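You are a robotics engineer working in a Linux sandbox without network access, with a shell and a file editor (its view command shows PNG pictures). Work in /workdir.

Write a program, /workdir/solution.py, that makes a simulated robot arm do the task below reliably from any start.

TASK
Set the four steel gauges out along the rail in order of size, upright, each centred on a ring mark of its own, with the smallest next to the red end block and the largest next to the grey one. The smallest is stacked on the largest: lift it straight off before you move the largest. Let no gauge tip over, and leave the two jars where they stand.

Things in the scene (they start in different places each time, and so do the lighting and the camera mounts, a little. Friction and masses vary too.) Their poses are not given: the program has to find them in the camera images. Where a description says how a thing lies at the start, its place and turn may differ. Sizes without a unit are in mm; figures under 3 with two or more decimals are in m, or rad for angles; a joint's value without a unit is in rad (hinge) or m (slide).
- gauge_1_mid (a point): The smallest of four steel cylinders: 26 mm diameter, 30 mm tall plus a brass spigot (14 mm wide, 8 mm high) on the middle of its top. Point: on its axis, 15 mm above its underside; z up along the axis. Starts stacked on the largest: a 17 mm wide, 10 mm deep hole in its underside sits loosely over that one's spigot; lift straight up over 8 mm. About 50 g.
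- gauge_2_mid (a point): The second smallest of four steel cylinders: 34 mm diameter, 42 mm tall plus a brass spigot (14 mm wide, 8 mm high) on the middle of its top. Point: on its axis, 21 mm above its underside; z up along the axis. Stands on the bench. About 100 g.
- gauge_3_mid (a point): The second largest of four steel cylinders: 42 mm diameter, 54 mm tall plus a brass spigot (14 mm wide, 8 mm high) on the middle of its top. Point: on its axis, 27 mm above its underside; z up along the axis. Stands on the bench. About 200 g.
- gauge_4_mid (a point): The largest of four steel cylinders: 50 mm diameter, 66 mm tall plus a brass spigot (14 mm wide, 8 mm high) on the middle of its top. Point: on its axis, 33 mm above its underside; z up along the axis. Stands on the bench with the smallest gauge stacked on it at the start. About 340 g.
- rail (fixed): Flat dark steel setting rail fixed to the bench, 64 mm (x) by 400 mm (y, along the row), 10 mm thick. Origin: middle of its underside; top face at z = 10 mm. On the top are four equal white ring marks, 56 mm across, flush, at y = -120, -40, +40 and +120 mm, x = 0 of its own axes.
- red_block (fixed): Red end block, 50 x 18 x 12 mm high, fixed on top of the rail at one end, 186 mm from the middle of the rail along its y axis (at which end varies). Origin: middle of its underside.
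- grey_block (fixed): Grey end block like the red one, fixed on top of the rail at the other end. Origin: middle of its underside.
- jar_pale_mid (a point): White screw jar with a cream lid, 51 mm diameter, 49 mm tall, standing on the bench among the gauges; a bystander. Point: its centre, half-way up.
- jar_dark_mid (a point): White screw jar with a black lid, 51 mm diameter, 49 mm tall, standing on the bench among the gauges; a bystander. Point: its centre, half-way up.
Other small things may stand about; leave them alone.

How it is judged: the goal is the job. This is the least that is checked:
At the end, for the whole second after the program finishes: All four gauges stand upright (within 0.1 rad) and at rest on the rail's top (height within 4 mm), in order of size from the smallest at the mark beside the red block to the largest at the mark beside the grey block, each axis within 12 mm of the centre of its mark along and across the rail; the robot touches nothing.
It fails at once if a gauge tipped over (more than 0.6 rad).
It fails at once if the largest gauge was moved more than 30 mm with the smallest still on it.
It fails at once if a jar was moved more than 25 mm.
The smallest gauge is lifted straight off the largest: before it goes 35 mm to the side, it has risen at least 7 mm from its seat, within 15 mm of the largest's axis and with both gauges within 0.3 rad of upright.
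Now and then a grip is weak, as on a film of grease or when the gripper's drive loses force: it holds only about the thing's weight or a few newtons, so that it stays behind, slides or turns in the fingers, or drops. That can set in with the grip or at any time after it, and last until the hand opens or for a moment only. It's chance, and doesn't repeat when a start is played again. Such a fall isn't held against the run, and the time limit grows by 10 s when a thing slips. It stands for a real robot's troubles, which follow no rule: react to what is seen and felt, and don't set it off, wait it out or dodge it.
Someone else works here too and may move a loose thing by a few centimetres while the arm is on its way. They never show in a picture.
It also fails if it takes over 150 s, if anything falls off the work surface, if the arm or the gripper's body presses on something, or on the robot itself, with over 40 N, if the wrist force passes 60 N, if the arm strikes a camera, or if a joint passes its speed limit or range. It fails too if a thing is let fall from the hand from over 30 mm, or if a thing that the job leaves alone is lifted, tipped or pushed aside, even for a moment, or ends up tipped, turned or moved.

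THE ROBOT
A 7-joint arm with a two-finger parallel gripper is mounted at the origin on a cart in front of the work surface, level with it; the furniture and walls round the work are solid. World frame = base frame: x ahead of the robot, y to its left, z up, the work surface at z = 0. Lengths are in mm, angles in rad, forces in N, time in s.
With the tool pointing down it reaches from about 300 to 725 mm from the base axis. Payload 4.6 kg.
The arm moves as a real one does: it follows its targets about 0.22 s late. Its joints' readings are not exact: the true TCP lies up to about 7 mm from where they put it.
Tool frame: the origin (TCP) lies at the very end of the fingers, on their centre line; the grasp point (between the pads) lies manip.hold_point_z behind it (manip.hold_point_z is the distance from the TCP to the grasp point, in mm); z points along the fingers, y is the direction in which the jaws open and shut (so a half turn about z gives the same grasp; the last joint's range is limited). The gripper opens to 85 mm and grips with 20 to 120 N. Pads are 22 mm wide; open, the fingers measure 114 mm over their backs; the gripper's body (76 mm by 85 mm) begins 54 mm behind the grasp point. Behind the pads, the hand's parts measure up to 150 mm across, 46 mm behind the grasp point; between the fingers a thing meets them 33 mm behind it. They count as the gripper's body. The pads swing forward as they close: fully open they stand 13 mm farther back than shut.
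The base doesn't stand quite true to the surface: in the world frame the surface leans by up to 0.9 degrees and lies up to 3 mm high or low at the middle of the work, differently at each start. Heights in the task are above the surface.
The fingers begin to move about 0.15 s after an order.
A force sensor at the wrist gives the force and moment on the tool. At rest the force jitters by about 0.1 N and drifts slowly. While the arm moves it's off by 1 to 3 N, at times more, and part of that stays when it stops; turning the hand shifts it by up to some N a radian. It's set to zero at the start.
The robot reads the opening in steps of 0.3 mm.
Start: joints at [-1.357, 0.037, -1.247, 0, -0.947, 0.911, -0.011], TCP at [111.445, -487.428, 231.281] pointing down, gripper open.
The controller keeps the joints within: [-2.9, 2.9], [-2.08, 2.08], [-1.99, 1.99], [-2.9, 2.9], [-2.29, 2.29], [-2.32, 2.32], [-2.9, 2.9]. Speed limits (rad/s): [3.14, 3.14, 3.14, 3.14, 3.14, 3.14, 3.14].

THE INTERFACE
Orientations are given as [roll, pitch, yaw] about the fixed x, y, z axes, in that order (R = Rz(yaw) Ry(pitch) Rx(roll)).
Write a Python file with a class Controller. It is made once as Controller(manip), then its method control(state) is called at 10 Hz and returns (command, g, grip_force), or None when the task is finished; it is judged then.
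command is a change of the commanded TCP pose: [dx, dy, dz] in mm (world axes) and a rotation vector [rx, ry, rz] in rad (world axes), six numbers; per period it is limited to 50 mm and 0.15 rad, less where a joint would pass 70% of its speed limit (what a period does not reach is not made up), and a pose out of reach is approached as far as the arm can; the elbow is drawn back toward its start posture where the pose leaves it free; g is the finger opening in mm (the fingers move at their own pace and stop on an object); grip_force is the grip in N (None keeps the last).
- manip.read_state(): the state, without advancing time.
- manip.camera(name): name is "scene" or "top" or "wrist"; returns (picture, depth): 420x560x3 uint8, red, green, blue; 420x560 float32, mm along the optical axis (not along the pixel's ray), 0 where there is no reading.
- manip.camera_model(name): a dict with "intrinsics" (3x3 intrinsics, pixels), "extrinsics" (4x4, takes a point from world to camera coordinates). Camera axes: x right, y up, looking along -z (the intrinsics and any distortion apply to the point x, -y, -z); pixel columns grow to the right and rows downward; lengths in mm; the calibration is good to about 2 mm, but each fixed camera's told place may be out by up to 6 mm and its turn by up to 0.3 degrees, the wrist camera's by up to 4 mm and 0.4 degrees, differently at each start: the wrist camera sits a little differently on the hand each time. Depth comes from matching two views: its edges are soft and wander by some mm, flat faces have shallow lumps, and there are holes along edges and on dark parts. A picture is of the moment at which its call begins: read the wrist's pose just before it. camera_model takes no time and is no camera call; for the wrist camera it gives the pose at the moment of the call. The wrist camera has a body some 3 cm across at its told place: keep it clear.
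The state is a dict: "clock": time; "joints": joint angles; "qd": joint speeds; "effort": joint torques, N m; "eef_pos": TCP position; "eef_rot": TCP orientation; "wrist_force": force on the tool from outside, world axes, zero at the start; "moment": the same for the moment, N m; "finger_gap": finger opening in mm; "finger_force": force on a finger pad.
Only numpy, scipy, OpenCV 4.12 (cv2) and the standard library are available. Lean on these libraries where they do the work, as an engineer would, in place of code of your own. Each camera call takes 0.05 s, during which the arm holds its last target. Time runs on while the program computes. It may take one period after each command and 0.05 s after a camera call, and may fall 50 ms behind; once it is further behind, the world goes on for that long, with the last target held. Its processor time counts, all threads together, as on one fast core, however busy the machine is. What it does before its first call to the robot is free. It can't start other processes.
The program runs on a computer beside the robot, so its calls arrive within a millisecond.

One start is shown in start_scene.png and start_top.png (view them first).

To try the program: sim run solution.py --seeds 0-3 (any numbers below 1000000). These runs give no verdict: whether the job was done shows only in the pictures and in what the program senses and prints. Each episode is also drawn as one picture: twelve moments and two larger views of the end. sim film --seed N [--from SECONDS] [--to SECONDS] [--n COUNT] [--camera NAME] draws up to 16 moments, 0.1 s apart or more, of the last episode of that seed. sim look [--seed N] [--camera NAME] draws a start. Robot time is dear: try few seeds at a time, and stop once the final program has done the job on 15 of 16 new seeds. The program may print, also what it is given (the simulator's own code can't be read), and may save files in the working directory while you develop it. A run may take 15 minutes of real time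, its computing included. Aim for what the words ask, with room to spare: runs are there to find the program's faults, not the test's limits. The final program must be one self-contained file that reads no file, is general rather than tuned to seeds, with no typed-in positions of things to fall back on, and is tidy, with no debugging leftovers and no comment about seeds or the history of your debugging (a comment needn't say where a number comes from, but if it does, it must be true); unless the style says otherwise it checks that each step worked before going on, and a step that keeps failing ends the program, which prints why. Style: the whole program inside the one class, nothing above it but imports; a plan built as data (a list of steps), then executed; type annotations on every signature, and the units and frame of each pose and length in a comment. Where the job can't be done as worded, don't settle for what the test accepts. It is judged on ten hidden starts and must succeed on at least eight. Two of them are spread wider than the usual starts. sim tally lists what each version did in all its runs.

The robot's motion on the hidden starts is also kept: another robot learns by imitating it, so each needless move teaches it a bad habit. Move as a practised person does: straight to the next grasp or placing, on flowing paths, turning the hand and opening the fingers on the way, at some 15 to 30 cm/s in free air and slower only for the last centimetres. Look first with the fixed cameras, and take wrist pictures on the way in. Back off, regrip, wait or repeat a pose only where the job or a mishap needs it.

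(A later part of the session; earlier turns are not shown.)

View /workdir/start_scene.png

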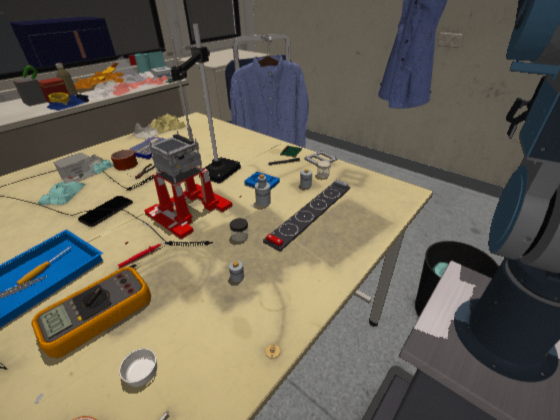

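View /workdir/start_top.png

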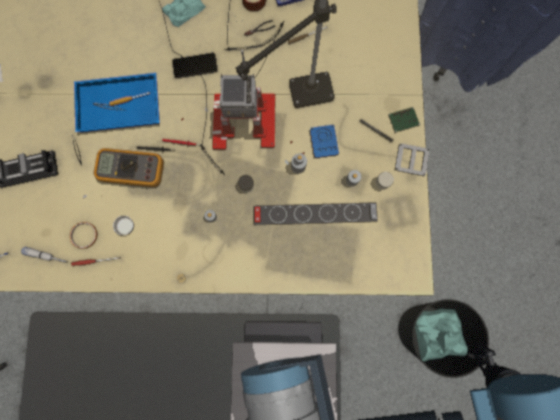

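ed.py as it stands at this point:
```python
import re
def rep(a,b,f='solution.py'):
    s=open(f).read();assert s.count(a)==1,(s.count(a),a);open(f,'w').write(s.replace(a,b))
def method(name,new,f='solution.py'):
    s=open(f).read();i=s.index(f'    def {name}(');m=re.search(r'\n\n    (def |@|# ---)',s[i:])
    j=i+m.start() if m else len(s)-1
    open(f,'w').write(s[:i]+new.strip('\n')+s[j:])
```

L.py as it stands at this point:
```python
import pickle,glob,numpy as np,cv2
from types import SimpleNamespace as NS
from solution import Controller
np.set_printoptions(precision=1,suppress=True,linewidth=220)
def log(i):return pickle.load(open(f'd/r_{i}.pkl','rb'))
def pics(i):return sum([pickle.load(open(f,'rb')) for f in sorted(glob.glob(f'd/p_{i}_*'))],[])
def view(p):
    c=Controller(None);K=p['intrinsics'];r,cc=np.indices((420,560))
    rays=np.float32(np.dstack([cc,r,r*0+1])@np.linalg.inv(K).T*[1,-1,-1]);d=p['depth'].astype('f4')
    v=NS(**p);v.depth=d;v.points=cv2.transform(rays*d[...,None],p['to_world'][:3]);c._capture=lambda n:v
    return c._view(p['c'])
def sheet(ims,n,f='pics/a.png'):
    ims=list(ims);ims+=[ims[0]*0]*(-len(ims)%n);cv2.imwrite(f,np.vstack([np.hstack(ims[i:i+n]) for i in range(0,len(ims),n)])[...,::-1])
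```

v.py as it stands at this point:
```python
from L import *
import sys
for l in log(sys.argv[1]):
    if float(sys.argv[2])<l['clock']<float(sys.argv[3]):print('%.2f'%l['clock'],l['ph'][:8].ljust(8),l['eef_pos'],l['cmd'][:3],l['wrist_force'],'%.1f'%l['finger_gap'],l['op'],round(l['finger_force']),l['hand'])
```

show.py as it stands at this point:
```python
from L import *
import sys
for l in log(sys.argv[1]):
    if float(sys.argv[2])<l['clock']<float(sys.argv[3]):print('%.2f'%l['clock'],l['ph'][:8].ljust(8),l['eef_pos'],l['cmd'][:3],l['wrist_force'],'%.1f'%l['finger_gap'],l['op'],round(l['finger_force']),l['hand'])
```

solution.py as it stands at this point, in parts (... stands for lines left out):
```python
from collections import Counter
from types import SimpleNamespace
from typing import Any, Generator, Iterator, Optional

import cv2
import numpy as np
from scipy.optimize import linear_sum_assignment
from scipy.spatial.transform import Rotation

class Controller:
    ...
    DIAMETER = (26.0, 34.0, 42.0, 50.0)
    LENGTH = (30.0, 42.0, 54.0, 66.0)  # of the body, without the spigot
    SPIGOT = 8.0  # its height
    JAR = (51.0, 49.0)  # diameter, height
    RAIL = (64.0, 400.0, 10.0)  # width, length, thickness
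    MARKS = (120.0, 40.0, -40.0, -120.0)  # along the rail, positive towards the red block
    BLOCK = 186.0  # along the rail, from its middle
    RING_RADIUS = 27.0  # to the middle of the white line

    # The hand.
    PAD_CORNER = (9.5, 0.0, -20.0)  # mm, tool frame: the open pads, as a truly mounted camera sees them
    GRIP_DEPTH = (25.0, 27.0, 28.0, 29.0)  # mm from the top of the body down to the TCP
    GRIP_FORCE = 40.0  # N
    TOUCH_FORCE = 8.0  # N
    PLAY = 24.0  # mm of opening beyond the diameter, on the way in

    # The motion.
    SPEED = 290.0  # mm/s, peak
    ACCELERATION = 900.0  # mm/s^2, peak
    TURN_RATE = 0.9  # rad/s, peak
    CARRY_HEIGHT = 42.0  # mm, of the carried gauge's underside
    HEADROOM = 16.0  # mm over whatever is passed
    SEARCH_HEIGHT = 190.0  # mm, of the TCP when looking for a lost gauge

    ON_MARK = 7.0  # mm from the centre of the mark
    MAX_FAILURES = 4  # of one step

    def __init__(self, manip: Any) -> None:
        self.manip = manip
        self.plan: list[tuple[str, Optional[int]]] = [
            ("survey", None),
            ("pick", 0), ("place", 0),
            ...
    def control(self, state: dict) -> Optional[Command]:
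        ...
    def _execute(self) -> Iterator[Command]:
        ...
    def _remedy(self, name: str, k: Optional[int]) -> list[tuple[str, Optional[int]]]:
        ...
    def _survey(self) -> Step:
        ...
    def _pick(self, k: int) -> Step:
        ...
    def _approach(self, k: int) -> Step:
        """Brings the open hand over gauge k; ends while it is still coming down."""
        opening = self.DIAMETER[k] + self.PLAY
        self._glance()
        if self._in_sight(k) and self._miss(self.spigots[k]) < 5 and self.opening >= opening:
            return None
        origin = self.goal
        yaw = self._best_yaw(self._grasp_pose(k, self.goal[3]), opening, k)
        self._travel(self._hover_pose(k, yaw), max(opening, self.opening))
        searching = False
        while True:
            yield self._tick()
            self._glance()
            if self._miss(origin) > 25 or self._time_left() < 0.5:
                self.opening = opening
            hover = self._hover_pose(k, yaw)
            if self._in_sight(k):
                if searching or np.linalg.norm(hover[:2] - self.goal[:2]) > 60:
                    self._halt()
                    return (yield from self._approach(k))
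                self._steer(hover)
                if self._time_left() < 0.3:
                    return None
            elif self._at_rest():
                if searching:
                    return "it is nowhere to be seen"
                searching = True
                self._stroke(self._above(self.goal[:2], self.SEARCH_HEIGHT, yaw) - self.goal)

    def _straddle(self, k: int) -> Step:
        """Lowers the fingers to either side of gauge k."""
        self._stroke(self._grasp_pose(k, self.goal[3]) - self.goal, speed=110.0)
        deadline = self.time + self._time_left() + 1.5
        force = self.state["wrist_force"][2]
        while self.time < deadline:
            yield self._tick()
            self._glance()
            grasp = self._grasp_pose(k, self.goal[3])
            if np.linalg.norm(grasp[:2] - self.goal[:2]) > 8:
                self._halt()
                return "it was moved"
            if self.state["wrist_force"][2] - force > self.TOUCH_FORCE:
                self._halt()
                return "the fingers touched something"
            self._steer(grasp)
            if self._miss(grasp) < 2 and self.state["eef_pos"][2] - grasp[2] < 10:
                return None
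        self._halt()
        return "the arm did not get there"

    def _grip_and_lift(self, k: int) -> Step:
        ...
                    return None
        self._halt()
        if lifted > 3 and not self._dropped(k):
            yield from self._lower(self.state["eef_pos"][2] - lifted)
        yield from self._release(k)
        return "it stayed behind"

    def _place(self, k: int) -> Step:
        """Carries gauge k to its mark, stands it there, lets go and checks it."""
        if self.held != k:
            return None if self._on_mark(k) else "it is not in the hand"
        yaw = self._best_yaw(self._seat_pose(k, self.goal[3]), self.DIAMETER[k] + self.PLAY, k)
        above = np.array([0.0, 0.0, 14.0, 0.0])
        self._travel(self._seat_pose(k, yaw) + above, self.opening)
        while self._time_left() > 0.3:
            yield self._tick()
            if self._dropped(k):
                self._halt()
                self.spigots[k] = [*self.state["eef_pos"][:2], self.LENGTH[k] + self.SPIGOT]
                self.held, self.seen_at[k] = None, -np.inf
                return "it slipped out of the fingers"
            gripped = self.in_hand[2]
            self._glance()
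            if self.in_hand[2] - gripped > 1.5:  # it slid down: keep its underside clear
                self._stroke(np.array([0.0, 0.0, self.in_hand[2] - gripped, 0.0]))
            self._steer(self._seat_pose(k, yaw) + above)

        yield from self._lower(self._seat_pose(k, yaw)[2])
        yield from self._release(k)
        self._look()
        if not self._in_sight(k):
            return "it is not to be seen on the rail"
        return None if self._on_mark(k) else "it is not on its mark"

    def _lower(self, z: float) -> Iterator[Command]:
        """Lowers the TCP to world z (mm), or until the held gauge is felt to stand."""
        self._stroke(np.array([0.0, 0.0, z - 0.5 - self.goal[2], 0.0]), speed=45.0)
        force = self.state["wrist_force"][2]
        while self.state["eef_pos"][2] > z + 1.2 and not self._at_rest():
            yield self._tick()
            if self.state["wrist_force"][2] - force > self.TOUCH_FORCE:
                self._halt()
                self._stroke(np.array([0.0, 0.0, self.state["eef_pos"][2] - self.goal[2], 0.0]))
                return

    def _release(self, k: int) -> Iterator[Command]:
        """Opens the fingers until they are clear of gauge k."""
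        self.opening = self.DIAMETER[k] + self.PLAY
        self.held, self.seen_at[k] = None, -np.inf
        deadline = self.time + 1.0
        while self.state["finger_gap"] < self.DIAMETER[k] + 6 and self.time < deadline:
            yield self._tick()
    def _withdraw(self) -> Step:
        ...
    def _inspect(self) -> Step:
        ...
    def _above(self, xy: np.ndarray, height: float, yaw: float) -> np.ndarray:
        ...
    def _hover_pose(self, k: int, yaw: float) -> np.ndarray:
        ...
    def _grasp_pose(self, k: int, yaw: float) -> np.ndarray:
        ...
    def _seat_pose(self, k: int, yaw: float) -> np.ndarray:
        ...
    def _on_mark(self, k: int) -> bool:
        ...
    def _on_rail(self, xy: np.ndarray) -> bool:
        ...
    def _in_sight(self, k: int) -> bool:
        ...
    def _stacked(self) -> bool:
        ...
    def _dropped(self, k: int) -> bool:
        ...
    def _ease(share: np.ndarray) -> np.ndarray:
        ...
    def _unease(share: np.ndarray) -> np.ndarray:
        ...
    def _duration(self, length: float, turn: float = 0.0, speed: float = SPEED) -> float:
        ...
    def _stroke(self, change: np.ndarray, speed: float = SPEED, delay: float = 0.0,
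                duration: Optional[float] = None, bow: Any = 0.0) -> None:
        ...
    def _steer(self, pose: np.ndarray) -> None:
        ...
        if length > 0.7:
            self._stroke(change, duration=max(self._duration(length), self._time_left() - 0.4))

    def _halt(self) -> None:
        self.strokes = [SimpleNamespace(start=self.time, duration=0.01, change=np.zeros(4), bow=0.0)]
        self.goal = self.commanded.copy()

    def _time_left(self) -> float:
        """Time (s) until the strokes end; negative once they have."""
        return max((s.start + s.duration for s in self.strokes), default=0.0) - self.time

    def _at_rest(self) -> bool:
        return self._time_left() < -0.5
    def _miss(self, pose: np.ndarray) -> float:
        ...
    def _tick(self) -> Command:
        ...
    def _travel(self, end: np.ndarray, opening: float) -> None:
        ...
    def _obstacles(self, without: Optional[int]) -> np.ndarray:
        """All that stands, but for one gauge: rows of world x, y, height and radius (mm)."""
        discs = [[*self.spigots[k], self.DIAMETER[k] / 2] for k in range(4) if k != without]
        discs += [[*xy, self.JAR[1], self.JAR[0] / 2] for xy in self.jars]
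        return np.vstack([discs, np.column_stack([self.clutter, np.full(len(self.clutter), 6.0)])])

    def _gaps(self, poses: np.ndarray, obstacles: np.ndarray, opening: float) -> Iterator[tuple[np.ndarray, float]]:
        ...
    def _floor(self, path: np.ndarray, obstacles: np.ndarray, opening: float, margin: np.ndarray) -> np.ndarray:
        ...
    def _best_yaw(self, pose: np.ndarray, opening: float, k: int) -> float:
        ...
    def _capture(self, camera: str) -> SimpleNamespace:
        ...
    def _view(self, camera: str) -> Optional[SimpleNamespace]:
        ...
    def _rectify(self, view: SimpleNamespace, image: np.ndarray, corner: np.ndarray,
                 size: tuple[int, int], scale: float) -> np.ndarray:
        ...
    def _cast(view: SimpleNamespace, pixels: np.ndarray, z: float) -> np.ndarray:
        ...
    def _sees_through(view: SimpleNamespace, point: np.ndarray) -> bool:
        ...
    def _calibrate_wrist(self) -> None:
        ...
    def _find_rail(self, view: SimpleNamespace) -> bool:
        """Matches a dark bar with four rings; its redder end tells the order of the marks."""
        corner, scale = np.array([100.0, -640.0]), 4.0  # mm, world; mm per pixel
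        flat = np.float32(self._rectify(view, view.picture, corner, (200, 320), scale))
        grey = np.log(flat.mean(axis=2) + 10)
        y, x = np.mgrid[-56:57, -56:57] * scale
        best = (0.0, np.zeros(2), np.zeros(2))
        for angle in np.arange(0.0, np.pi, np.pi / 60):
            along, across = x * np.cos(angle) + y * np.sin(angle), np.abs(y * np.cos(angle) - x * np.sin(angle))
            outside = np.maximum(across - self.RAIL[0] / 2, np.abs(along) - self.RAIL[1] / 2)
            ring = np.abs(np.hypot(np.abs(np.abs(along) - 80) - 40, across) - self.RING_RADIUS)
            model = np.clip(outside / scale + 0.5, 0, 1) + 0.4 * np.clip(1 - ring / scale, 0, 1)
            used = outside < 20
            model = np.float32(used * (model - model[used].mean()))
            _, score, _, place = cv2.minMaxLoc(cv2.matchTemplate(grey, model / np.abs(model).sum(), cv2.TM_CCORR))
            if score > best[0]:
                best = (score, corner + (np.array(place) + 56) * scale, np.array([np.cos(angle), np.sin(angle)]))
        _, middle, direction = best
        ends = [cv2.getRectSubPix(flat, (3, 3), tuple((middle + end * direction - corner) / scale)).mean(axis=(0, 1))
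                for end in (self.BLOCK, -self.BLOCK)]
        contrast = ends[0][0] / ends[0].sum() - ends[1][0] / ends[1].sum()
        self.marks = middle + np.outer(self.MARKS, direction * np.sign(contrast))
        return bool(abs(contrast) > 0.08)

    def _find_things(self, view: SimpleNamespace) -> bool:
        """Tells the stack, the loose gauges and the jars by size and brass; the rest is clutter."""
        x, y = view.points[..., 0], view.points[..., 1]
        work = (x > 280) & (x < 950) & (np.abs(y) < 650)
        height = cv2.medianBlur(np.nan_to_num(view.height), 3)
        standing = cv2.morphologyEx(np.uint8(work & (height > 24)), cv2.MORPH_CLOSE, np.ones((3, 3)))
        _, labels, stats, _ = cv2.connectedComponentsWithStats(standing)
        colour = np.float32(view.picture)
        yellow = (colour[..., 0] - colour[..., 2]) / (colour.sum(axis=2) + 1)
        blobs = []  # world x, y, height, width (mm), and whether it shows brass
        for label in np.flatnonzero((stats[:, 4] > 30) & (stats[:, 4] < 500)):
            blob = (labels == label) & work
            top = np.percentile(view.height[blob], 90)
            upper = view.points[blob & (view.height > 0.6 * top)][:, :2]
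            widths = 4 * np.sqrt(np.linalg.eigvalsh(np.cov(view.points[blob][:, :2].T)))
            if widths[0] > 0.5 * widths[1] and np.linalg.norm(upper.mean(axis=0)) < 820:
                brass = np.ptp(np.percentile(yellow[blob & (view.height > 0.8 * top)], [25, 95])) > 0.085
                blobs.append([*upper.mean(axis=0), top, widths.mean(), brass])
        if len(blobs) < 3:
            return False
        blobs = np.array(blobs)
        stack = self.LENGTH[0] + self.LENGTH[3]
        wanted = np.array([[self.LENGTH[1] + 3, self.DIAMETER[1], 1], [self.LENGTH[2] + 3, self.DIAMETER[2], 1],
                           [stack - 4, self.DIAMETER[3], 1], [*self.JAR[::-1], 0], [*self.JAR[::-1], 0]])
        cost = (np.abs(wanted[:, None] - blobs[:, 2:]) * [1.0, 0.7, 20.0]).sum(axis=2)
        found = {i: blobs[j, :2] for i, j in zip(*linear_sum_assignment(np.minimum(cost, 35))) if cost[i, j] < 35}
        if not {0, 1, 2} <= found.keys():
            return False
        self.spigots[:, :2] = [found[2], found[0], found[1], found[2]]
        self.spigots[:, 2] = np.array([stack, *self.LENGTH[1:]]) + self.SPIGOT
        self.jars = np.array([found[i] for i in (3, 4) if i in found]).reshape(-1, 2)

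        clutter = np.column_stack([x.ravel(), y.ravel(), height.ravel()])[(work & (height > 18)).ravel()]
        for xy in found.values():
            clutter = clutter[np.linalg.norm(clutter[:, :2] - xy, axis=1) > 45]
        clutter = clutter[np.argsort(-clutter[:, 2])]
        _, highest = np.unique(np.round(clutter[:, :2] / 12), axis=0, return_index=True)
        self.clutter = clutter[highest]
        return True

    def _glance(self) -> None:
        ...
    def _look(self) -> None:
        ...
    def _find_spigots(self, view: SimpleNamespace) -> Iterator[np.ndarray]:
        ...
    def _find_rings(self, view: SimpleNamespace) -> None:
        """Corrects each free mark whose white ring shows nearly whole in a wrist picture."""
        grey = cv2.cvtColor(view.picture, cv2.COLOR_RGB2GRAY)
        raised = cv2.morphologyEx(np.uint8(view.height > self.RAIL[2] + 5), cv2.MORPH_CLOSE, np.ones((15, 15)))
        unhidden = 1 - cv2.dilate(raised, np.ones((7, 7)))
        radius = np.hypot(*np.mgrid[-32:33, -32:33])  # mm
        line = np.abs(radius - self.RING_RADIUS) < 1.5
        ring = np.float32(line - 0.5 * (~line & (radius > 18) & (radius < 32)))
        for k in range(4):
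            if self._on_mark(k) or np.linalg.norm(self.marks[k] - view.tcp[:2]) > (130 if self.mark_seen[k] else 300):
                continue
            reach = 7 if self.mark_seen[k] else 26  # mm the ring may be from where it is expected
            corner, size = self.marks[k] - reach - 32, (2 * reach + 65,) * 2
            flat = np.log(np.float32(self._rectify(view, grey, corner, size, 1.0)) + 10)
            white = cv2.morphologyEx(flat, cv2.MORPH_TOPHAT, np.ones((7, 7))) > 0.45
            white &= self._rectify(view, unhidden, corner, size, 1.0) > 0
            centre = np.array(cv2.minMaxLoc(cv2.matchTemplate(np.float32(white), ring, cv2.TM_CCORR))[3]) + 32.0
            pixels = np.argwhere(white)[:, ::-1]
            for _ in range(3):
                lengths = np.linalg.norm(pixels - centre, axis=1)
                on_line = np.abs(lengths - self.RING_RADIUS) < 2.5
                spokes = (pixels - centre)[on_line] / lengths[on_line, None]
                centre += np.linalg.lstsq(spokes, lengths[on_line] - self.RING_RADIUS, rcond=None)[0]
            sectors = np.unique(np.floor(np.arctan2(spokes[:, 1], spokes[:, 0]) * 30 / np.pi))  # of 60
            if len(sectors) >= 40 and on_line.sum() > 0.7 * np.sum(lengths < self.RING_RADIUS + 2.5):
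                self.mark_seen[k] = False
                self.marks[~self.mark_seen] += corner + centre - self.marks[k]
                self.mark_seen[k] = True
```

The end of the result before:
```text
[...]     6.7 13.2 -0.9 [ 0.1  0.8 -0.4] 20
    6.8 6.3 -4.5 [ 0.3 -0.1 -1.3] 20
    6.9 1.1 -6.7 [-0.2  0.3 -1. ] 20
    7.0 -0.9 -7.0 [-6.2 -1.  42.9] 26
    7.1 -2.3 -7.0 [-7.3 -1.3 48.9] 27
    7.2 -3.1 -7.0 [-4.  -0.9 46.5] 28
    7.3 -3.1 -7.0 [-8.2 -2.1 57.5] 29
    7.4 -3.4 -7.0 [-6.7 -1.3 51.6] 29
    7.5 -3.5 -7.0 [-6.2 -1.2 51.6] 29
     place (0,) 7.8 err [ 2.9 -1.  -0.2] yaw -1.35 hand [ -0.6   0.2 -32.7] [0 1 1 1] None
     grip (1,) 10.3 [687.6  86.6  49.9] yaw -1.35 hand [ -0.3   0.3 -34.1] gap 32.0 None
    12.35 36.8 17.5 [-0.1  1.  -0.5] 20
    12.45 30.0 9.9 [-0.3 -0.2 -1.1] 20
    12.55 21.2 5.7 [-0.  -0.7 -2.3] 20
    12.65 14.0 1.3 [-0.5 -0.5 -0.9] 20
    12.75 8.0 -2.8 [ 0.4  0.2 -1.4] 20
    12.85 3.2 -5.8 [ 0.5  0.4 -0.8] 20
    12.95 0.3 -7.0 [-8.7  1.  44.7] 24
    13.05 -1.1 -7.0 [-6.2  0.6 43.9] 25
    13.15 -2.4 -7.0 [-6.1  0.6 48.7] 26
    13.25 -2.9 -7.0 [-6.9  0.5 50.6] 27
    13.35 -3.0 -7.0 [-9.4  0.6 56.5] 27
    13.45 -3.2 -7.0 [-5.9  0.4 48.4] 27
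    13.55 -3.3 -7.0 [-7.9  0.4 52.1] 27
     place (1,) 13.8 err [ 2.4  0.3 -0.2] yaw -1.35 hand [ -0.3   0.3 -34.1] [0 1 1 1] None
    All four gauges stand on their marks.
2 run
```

```bash
cd /workdir; cat > e3.py <<'E'
from ed import *
rep("GRIP_FORCE = 40.0  # N","GRIP_FORCE = 20.0  # N; light, so that a gauge pressed on the rail slides in the fingers")
rep("    ON_MARK =","    SET_DOWN_GAP = 0.7  # mm left under a gauge at letting go, as the arm is very stiff\n    ON_MARK =")
rep("MAX_FAILURES = 4","MAX_FAILURES = 5")
method('_place','''
    def _place(self, k: int) -> Step:
        """Carries gauge k to its mark, stands it there, lets go and checks it."""
        if self.held != k:
            return None if self._on_mark(k) else "it is not in the hand"
        yaw = self._best_yaw(self._seat_pose(k, self.goal[3]), self.DIAMETER[k] + self.PLAY, k)
        above = np.array([0.0, 0.0, 13.0, 0.0])  # mm
        self._travel(self._seat_pose(k, yaw) + above, self.opening)
        while self._time_left() > 0.2:
            yield self._tick()
            if self._dropped(k):
                self._halt()
                self.spigots[k] = [*self.state["eef_pos"][:2], self.LENGTH[k] + self.SPIGOT]
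                self.held, self.seen_at[k] = None, -np.inf
                return "it slipped out of the fingers"
            self._watch_load(self._glance)
            self._steer(self._seat_pose(k, yaw) + above)

        yield from self._lower(self._seat_pose(k, yaw)[2])
        yield from self._release(k)
        self._look()
        if not self._in_sight(k):
            self.spigots[k] = [*(self.marks[k] + self.ON_MARK), self.RAIL[2] + self.LENGTH[k] + self.SPIGOT]
            return "it is not to be seen on the rail"
        return None if self._on_mark(k) else "it is not on its mark"

    def _watch_load(self, look: Callable[[], None]) -> None:
        """Looks at the held gauge, and raises the hand by as much as it has slid down."""
        before = self.in_hand[2]
        look()
        if self.in_hand[2] - before > 0.5:
            self._stroke(np.array([0.0, 0.0, self.in_hand[2] - before, 0.0]), duration=0.1)
''')
rep("Any, Generator","Any, Callable, Generator")
method('_lower','''
    def _lower(self, z: float) -> Iterator[Command]:
        """Lowers the held gauge, which would stand with the TCP at world z (mm), until it all but does."""
        self._stroke(np.array([0.0, 0.0, z + self.SET_DOWN_GAP - self.goal[2], 0.0]), speed=40.0)
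        force = self.state["wrist_force"][2]
        while self.state["eef_pos"][2] > self.goal[2] + 2 and not self._at_rest():
            yield self._tick()
            if self.state["wrist_force"][2] - force > self.TOUCH_FORCE:
                self._back_off(1.0)
                return
            if self._time_left() > -0.15:
                self._watch_load(self._look)
''')
rep('''                self._halt()
                return "it was moved"''','''                self._back_off(5.0)
                return "it was moved"''')
rep('''                self._halt()
                return "the fingers touched''','''                self._back_off(5.0)
                return "the fingers touched''')
rep('''    def _time_left(''','''    def _back_off(self, rise: float) -> None:
        """Takes the target, which runs ahead of the arm, back to rise (mm) over the TCP."""
        self._halt()
        self._stroke(np.array([0.0, 0.0, self.state["eef_pos"][2] + rise - self.goal[2], 0.0]), duration=0.1)

    def _time_left(''')
# rail angle and unseen marks
rep("np.arange(0.0, np.pi, np.pi / 60)","np.arange(0.0, np.pi, np.pi / 90)")
rep('''                self.mark_seen[k] = False
                self.marks[~self.mark_seen] += corner + centre - self.marks[k]
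                self.mark_seen[k] = True
''','''                self._correct_marks(k, corner + centre)

    def _correct_marks(self, k: int, xy: np.ndarray) -> None:
        """Puts mark k at world xy (mm); marks not yet seen follow from the nearest one that is."""
        direction = self.marks[0] - self.marks[3]
        self.marks[k], self.mark_seen[k] = xy, True
        seen = np.flatnonzero(self.mark_seen)
        if len(seen) > 1:
            direction = self.marks[seen[0]] - self.marks[seen[-1]]
        for j in np.flatnonzero(~self.mark_seen):
            near = seen[np.argmin(np.abs(seen - j))]
            self.marks[j] = self.marks[near] + (self.MARKS[j] - self.MARKS[near]) * direction / np.linalg.norm(direction)
''')
rep('''        for xy in found.values():
''','''        clutter = clutter[[not self._on_rail(xy, 12.0) for xy in clutter[:, :2]]]
        for xy in found.values():
''')
rep('''        _, highest = np.unique(np.round(clutter[:, :2] / 12), axis=0, return_index=True)
''','''        _, highest = np.unique(np.round(clutter[:, :2] / 12), axis=0, return_index=True)
''')
method('_on_rail','''
    def _on_rail(self, xy: np.ndarray, margin: float = 0.0) -> np.ndarray:
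        """Whether world xy (mm; one point or rows of them) lies over the rail or within margin (mm) of it."""
        along = self.marks[0] - self.marks[3]
        axes = np.array([[-along[1], along[0]], along]) / np.linalg.norm(along)
        offset = np.abs((xy - self.marks.mean(axis=0)) @ axes.T)
        return np.all(offset < np.array(self.RAIL[:2]) / 2 + margin, axis=-1)
''')
rep("clutter[[not self._on_rail(xy, 12.0) for xy in clutter[:, :2]]]","clutter[~self._on_rail(clutter[:, :2], 12.0)]")
rep('''        return np.vstack([discs,''','''        middle, half_row = self.marks.mean(axis=0), (self.marks[0] - self.marks[3]) / 2
        discs += [[*(middle + end * half_row * self.BLOCK / self.MARKS[0]), self.BLOCK_TOP, 26.0] for end in (1, -1)]
        return np.vstack([discs,''')
rep("    RING_RADIUS","    BLOCK_TOP = 22.0  # over the bench\n    RING_RADIUS")
E
python3 e3.py
cat > x2.py <<'E'
class Controller(Dev):
    # development only: lets each gauge go once somewhere along its carry
    def __init__(s,m):
        super().__init__(m);s.done=set();s.at=None;s.rng=np.random.default_rng()
    def control(s,st):
        r=super().control(st)
        if r is None:return r
        if s.ph=='place' and s.held is not None and s.held not in s.done:
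            if s.at is None:s.at=st['clock']+s.rng.uniform(0.1,1)*max(s._time_left(),.3);s.n=0
            if st['clock']>s.at:
                s.n+=1;r=(r[0],s.DIAMETER[s.held]+3,r[2])
                if s.n==1:print('   DROP',s.held,st['clock'],st['eef_pos'])
                if s.n==2:s.done.add(s.held);s.at=None
        return r
E
rm -f d/p_*; python3 mk.py x2.py; sim run dev.py --seeds 16-19 | grep -v "drawn\|cpu\|printed"
```

```text
seed 16: ran (24.6 s)
  peaks (forces smoothed over 0.04 s; joint_speed as a share of its limit): {'wrist_N': 12.15, 'joint_speed': 0.3}; upsets: ['gauge_2 was moved 20 mm at 3.4 s']
    ea06a9 mount [-1.4 -0.7 -1. ] marks [ 451.6 -103.7  457.2  -23.9  462.8   55.9  468.4  135.7] sp [ 564.1   77.1  520.  -394.6  562.9  258.4] 417 2
     grip (0,) 5.5 [569.8 270.5 103.9] yaw -1.35 hand [  0.    0.2 -32.2] gap 24.0 None
       DROP 0 7.05 [557.6 227.6 106. ]
     place (0,) 7.5 err [ 62.6 209.5 -10. ] yaw -1.35 hand [ -0.    0.2 -32.2] [1 1 1 1] it slipped out of the fingers
    7.5 s, place gauge 1: it slipped out of the fingers
    10.3 s, pick gauge 1: it is nowhere to be seen
    13.6 s, pick gauge 1: it is nowhere to be seen
    16.8 s, pick gauge 1: it is nowhere to be seen
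    20.1 s, pick gauge 1: it is nowhere to be seen
    23.3 s, pick gauge 1: it is nowhere to be seen
    Giving up: 'pick gauge 1' failed 5 times.
seed 17: ran (28.46 s, 0.06 s of it while the program computed)
  peaks (forces smoothed over 0.04 s; joint_speed as a share of its limit): {'wrist_N': 12.07, 'joint_speed': 0.48}
    aacde5 mount [ 3.2 -0.6 -1.7] marks [ 448.4   91.7  442.8   11.9  437.2  -67.9  431.6 -147.7] sp [ 538.9  -50.8  674.7 -145.3  565.3  322.5] 457 2
     grip (0,) 5.7 [580.1 325.8 103.8] yaw -1.35 hand [ -0.1   0.1 -32.2] gap 24.3 None
     place (0,) 8.9 err [ 0.2  0.8 -0.1] yaw -1.35 hand [ -0.1   0.1 -32.2] [1 1 1 1] None
    14.1 s, pick gauge 2: it is nowhere to be seen
    17.4 s, pick gauge 2: it is nowhere to be seen
    20.6 s, pick gauge 2: it is nowhere to be seen
    23.9 s, pick gauge 2: it is nowhere to be seen
    27.1 s, pick gauge 2: it is nowhere to be seen
    Giving up: 'pick gauge 2' failed 5 times.
seed 18: ran (24.6 s)
  peaks (forces smoothed over 0.04 s; joint_speed as a share of its limit): {'wrist_N': 11.09, 'joint_speed': 0.23}; upsets: ['gauge_2 was moved 35 mm at 5.9 s']
    5b7a67 mount [-1.6  0.5 -1.6] marks [503.6 227.7 509.2 147.9 514.8  68.1 520.4 -11.7] sp [ 641.1  235.4  679.6  -10.7  559.  -151. ] 403 2
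     grip (0,) 3.6 [ 565.4 -160.2  103.9] yaw -1.35 hand [ -0.7   0.4 -31.9] gap 24.0 None
       DROP 0 6.15 [520.1 141.6  97.5]
     place (0,) 7.4 err [7. 7. 0.] yaw -1.35 hand [ -0.6   0.4 -32.1] [1 1 1 1] it is not to be seen on the rail
    7.4 s, place gauge 1: it is not to be seen on the rail
    10.3 s, pick gauge 1: it is nowhere to be seen
    13.6 s, pick gauge 1: it is nowhere to be seen
    16.8 s, pick gauge 1: it is nowhere to be seen
    20.1 s, pick gauge 1: it is nowhere to be seen
    23.3 s, pick gauge 1: it is nowhere to be seen
    Giving up: 'pick gauge 1' failed 5 times.
seed 19: ran (22.75 s)
  peaks (forces smoothed over 0.04 s; joint_speed as a share of its limit): {'wrist_N': 14.03, 'joint_speed': 0.22}
    585ad5 mount [-0.5 -2.   0.6] marks [ 504.4 -123.7  498.8  -43.9  493.2   35.9  487.6  115.7] sp [ 654.3  211.   599.7  -27.3  593.  -155. ] 440 2
     grip (0,) 4.0 [ 599.3 -167.8  103.9] yaw -1.35 hand [ -0.9   0.2 -32.2] gap 24.3 None
       DROP 0 5.3 [ 586.7 -163.4  102.1]
     place (0,) 5.8 err [ 11.7  -5.  -10. ] yaw -1.15 hand [ -1.    0.2 -32.2] [1 1 1 0] it slipped out of the fingers
    5.8 s, place gauge 1: it slipped out of the fingers
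    8.4 s, pick gauge 1: it is nowhere to be seen
    11.7 s, pick gauge 1: it is nowhere to be seen
    14.9 s, pick gauge 1: it is nowhere to be seen
    18.1 s, pick gauge 1: it is nowhere to be seen
    21.4 s, pick gauge 1: it is nowhere to be seen
    Giving up: 'pick gauge 1' failed 5 times.
4 run
```

```bash
cd /workdir; cat > v.py <<'E'
from L import *
ims=[]
for i,ts in [('ea06a9',[7.4,8,10.2]),('5b7a67',[6.6,7.4,10.2]),('585ad5',[5.7,6.2,8.3]),('aacde5',[9.5,10.5,14])]:
    P=pics(i);ims+=[min(P,key=lambda p:abs(p['t']-t))['picture'] for t in ts]
sheet(ims,3)
E
python3 v.py; python3 show.py aacde5 8.5 14.2
```

View /workdir/pics/a.png

```text
8.65 release  [460.1  92.6  24.3] [460.   92.6  22.8] [-0.2  0.2 -0.4] 24.3 50.0 20 [ -0.1   0.1 -32.2]
8.75 release  [460.   92.5  23.6] [460.   92.6  22.8] [-0.2  0.2 -0.6] 24.3 50.0 20 [ -0.1   0.1 -32.2]
8.85 release  [460.1  92.5  23.3] [460.   92.6  22.8] [-0.1  0.1  0.1] 30.2 50.0 0 [ -0.1   0.1 -32.2]
8.95 approach [460.1  92.5  23.1] [460.   92.6  26.9] [-0.2  0.1  0.3] 44.9 50.0 0 [ -0.1   0.1 -32.2]
9.10 approach [460.2  92.5  23. ] [460.   92.6  44.5] [ 0.1 -0.1  0.2] 49.9 50.0 0 [ -0.1   0.1 -32.2]
9.20 approach [459.9  92.4  23.8] [460.   92.6  60.4] [-0.1  0.3 -1.3] 49.9 50.0 0 [ -0.1   0.1 -32.2]
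9.35 approach [459.9  92.4  35.8] [460.4  93.6  84.1] [ 0.4 -0.2 -0.7] 49.9 50.0 0 [ -0.1   0.1 -32.2]
9.45 approach [460.1  92.4  46.8] [462.5  98.3  96.3] [-0.3 -0.3 -0.8] 49.9 50.0 0 [ -0.1   0.1 -32.2]
9.60 approach [460.9  92.7  70.2] [468.7 112.4 103.3] [-0.8 -1.   0.8] 49.9 50.0 0 [ -0.1   0.1 -32.2]
9.70 approach [461.8  94.9  82.8] [474.7 125.9 103.3] [-0.5 -0.6  0. ] 49.9 50.0 0 [ -0.1   0.1 -32.2]
9.85 approach [465.9 105.   96.9] [486.  151.5 103.3] [ 0.2 -0.2  0.6] 49.9 50.0 0 [ -0.1   0.1 -32.2]
9.95 approach [469.8 114.3 100.8] [494.8 171.5 103.3] [-0.4 -1.4  0.3] 49.9 50.0 0 [ -0.1   0.1 -32.2]
10.10 approach [480.  136.5 102.9] [509.6 205.1 103.3] [-0.4  0.5 -0.5] 49.9 58.0 0 [ -0.1   0.1 -32.2]
10.20 approach [486.7 152.4 103.4] [520.3 229.3 103.3] [-0.2 -0.9  0.6] 49.9 58.0 0 [ -0.1   0.1 -32.2]
10.35 approach [501.5 184.3 103.8] [537.3 267.7 103.3] [-0.9 -0.2  1. ] 57.9 58.0 0 [ -0.1   0.1 -32.2]
10.45 approach [510.3 204.9 103.9] [548.9 294.  103.3] [-0.7 -1.1 -1.4] 57.9 58.0 0 [ -0.1   0.1 -32.2]
10.60 approach [528.  243.3 104.2] [566.4 333.7 103.3] [-0.4  1.   0.4] 57.9 58.0 0 [ -0.1   0.1 -32.2]
10.70 approach [538.  266.8 104.1] [578.  359.9 103.3] [-0.4 -1.5 -0.3] 57.9 58.0 0 [ -0.1   0.1 -32.2]
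10.85 approach [556.9 308.2 104.4] [594.7 397.6 103.3] [-0.3  0.3 -0.4] 57.9 58.0 0 [ -0.1   0.1 -32.2]
10.95 approach [567.2 332.4 104.3] [605.1 421.4 103.3] [-1.2 -0.2  0.1] 57.9 58.0 0 [ -0.1   0.1 -32.2]
11.10 approach [585.9 373.5 104.5] [619.5 453.9 103.3] [ 1.1  1.3 -0.2] 57.9 58.0 0 [ -0.1   0.1 -32.2]
11.20 approach [595.6 396.4 104.4] [627.9 473.  103.3] [-0.1  0.1 -0.8] 57.9 58.0 0 [ -0.1   0.1 -32.2]
11.35 approach [612.9 433.5 104.7] [638.5 496.8 103.3] [ 0.6 -0.7 -0.6] 57.9 58.0 0 [ -0.1   0.1 -32.2]
11.45 approach [620.7 452.5 104.3] [643.9 509.1 103.1] [-0.  -0.2  0.7] 57.9 58.0 0 [ -0.1   0.1 -32.2]
11.60 approach [628.1 475.8 102.1] [649.1 521.   93.8] [-0.3  0.3 -0.2] 57.9 58.0 0 [ -0.1   0.1 -32.2]
11.70 approach [628.9 485.1 100.9] [650.5 524.1  84.4] [-0.2 -0.4  0.5] 57.9 58.0 0 [ -0.1   0.1 -32.2]
11.85 approach [628.2 495.5  93.3] [650.6 524.2  76.1] [ 0.3 -0.   0.2] 57.9 58.0 0 [ -0.1   0.1 -32.2]
11.95 approach [628.1 499.7  87.2] [650.6 524.2  76.1] [-0.3  0.4  0.2] 57.9 58.0 0 [ -0.1   0.1 -32.2]
12.10 approach [628.2 502.4  76.7] [650.6 524.2  76.1] [ 0.6 -0.9 -0.2] 57.9 58.0 0 [ -0.1   0.1 -32.2]
12.20 approach [627.9 502.7  73. ] [650.6 524.2  76.1] [ 0.1 -0.3 -0.5] 57.9 58.0 0 [ -0.1   0.1 -32.2]
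12.35 approach [628.7 503.5  71.7] [650.6 524.2  76.1] [ 0.2 -0.3  0.3] 57.9 58.0 0 [ -0.1   0.1 -32.2]
12.45 approach [628.3 503.1  71.1] [650.6 524.2  76.1] [-0.  -0.3 -0.2] 57.9 58.0 0 [ -0.1   0.1 -32.2]
12.60 approach [628.9 503.6  70.9] [650.6 524.2  80.3] [-0.3 -0.1  0.3] 57.9 58.0 0 [ -0.1   0.1 -32.2]
12.70 approach [628.8 503.5  71. ] [650.6 524.2  91.5] [0.2 0.2 0.4] 57.9 58.0 0 [ -0.1   0.1 -32.2]
12.85 approach [628.5 503.4  73.5] [650.6 524.2 117.3] [ 0.7  0.3 -0.1] 57.9 58.0 0 [ -0.1   0.1 -32.2]
12.95 approach [627.9 502.9  78.4] [650.6 524.2 137.7] [-0.1  0.6 -0.9] 57.9 58.0 0 [ -0.1   0.1 -32.2]
13.10 approach [626.4 501.7  96.8] [650.6 524.2 168.1] [0.6 0.4 0.3] 57.9 58.0 0 [ -0.1   0.1 -32.2]
13.20 approach [624.2 500.  111.3] [650.6 524.2 185.4] [ 0.1  0.5 -0.1] 57.9 58.0 0 [ -0.1   0.1 -32.2]
13.35 approach [620.4 497.  141.7] [650.6 524.2 202.2] [0.  0.3 0. ] 57.9 58.0 0 [ -0.1   0.1 -32.2]
13.45 approach [617.8 494.9 157.9] [650.6 524.2 204.6] [0.  0.3 0.5] 57.9 58.0 0 [ -0.1   0.1 -32.2]
13.60 approach [614.1 492.  179.3] [650.6 524.2 204.6] [ 0.3 -0.3  0.9] 57.9 58.0 0 [ -0.1   0.1 -32.2]
13.70 approach [612.6 490.9 186.9] [650.6 524.2 204.6] [-0.2 -0.4  0.6] 57.9 58.0 0 [ -0.1   0.1 -32.2]
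13.85 approach [611.7 490.2 191.2] [650.6 524.2 204.6] [-0.2 -0.  -0.5] 57.9 58.0 0 [ -0.1   0.1 -32.2]
13.95 approach [611.5 490.1 192.3] [650.6 524.2 204.6] [-0.2  0.1 -0.3] 57.9 58.0 0 [ -0.1   0.1 -32.2]
14.10 approach [611.3 489.8 192.7] [650.6 524.2 204.6] [0.1 0.  0.2] 57.9 58.0 0 [ -0.1   0.1 -32.2]
```

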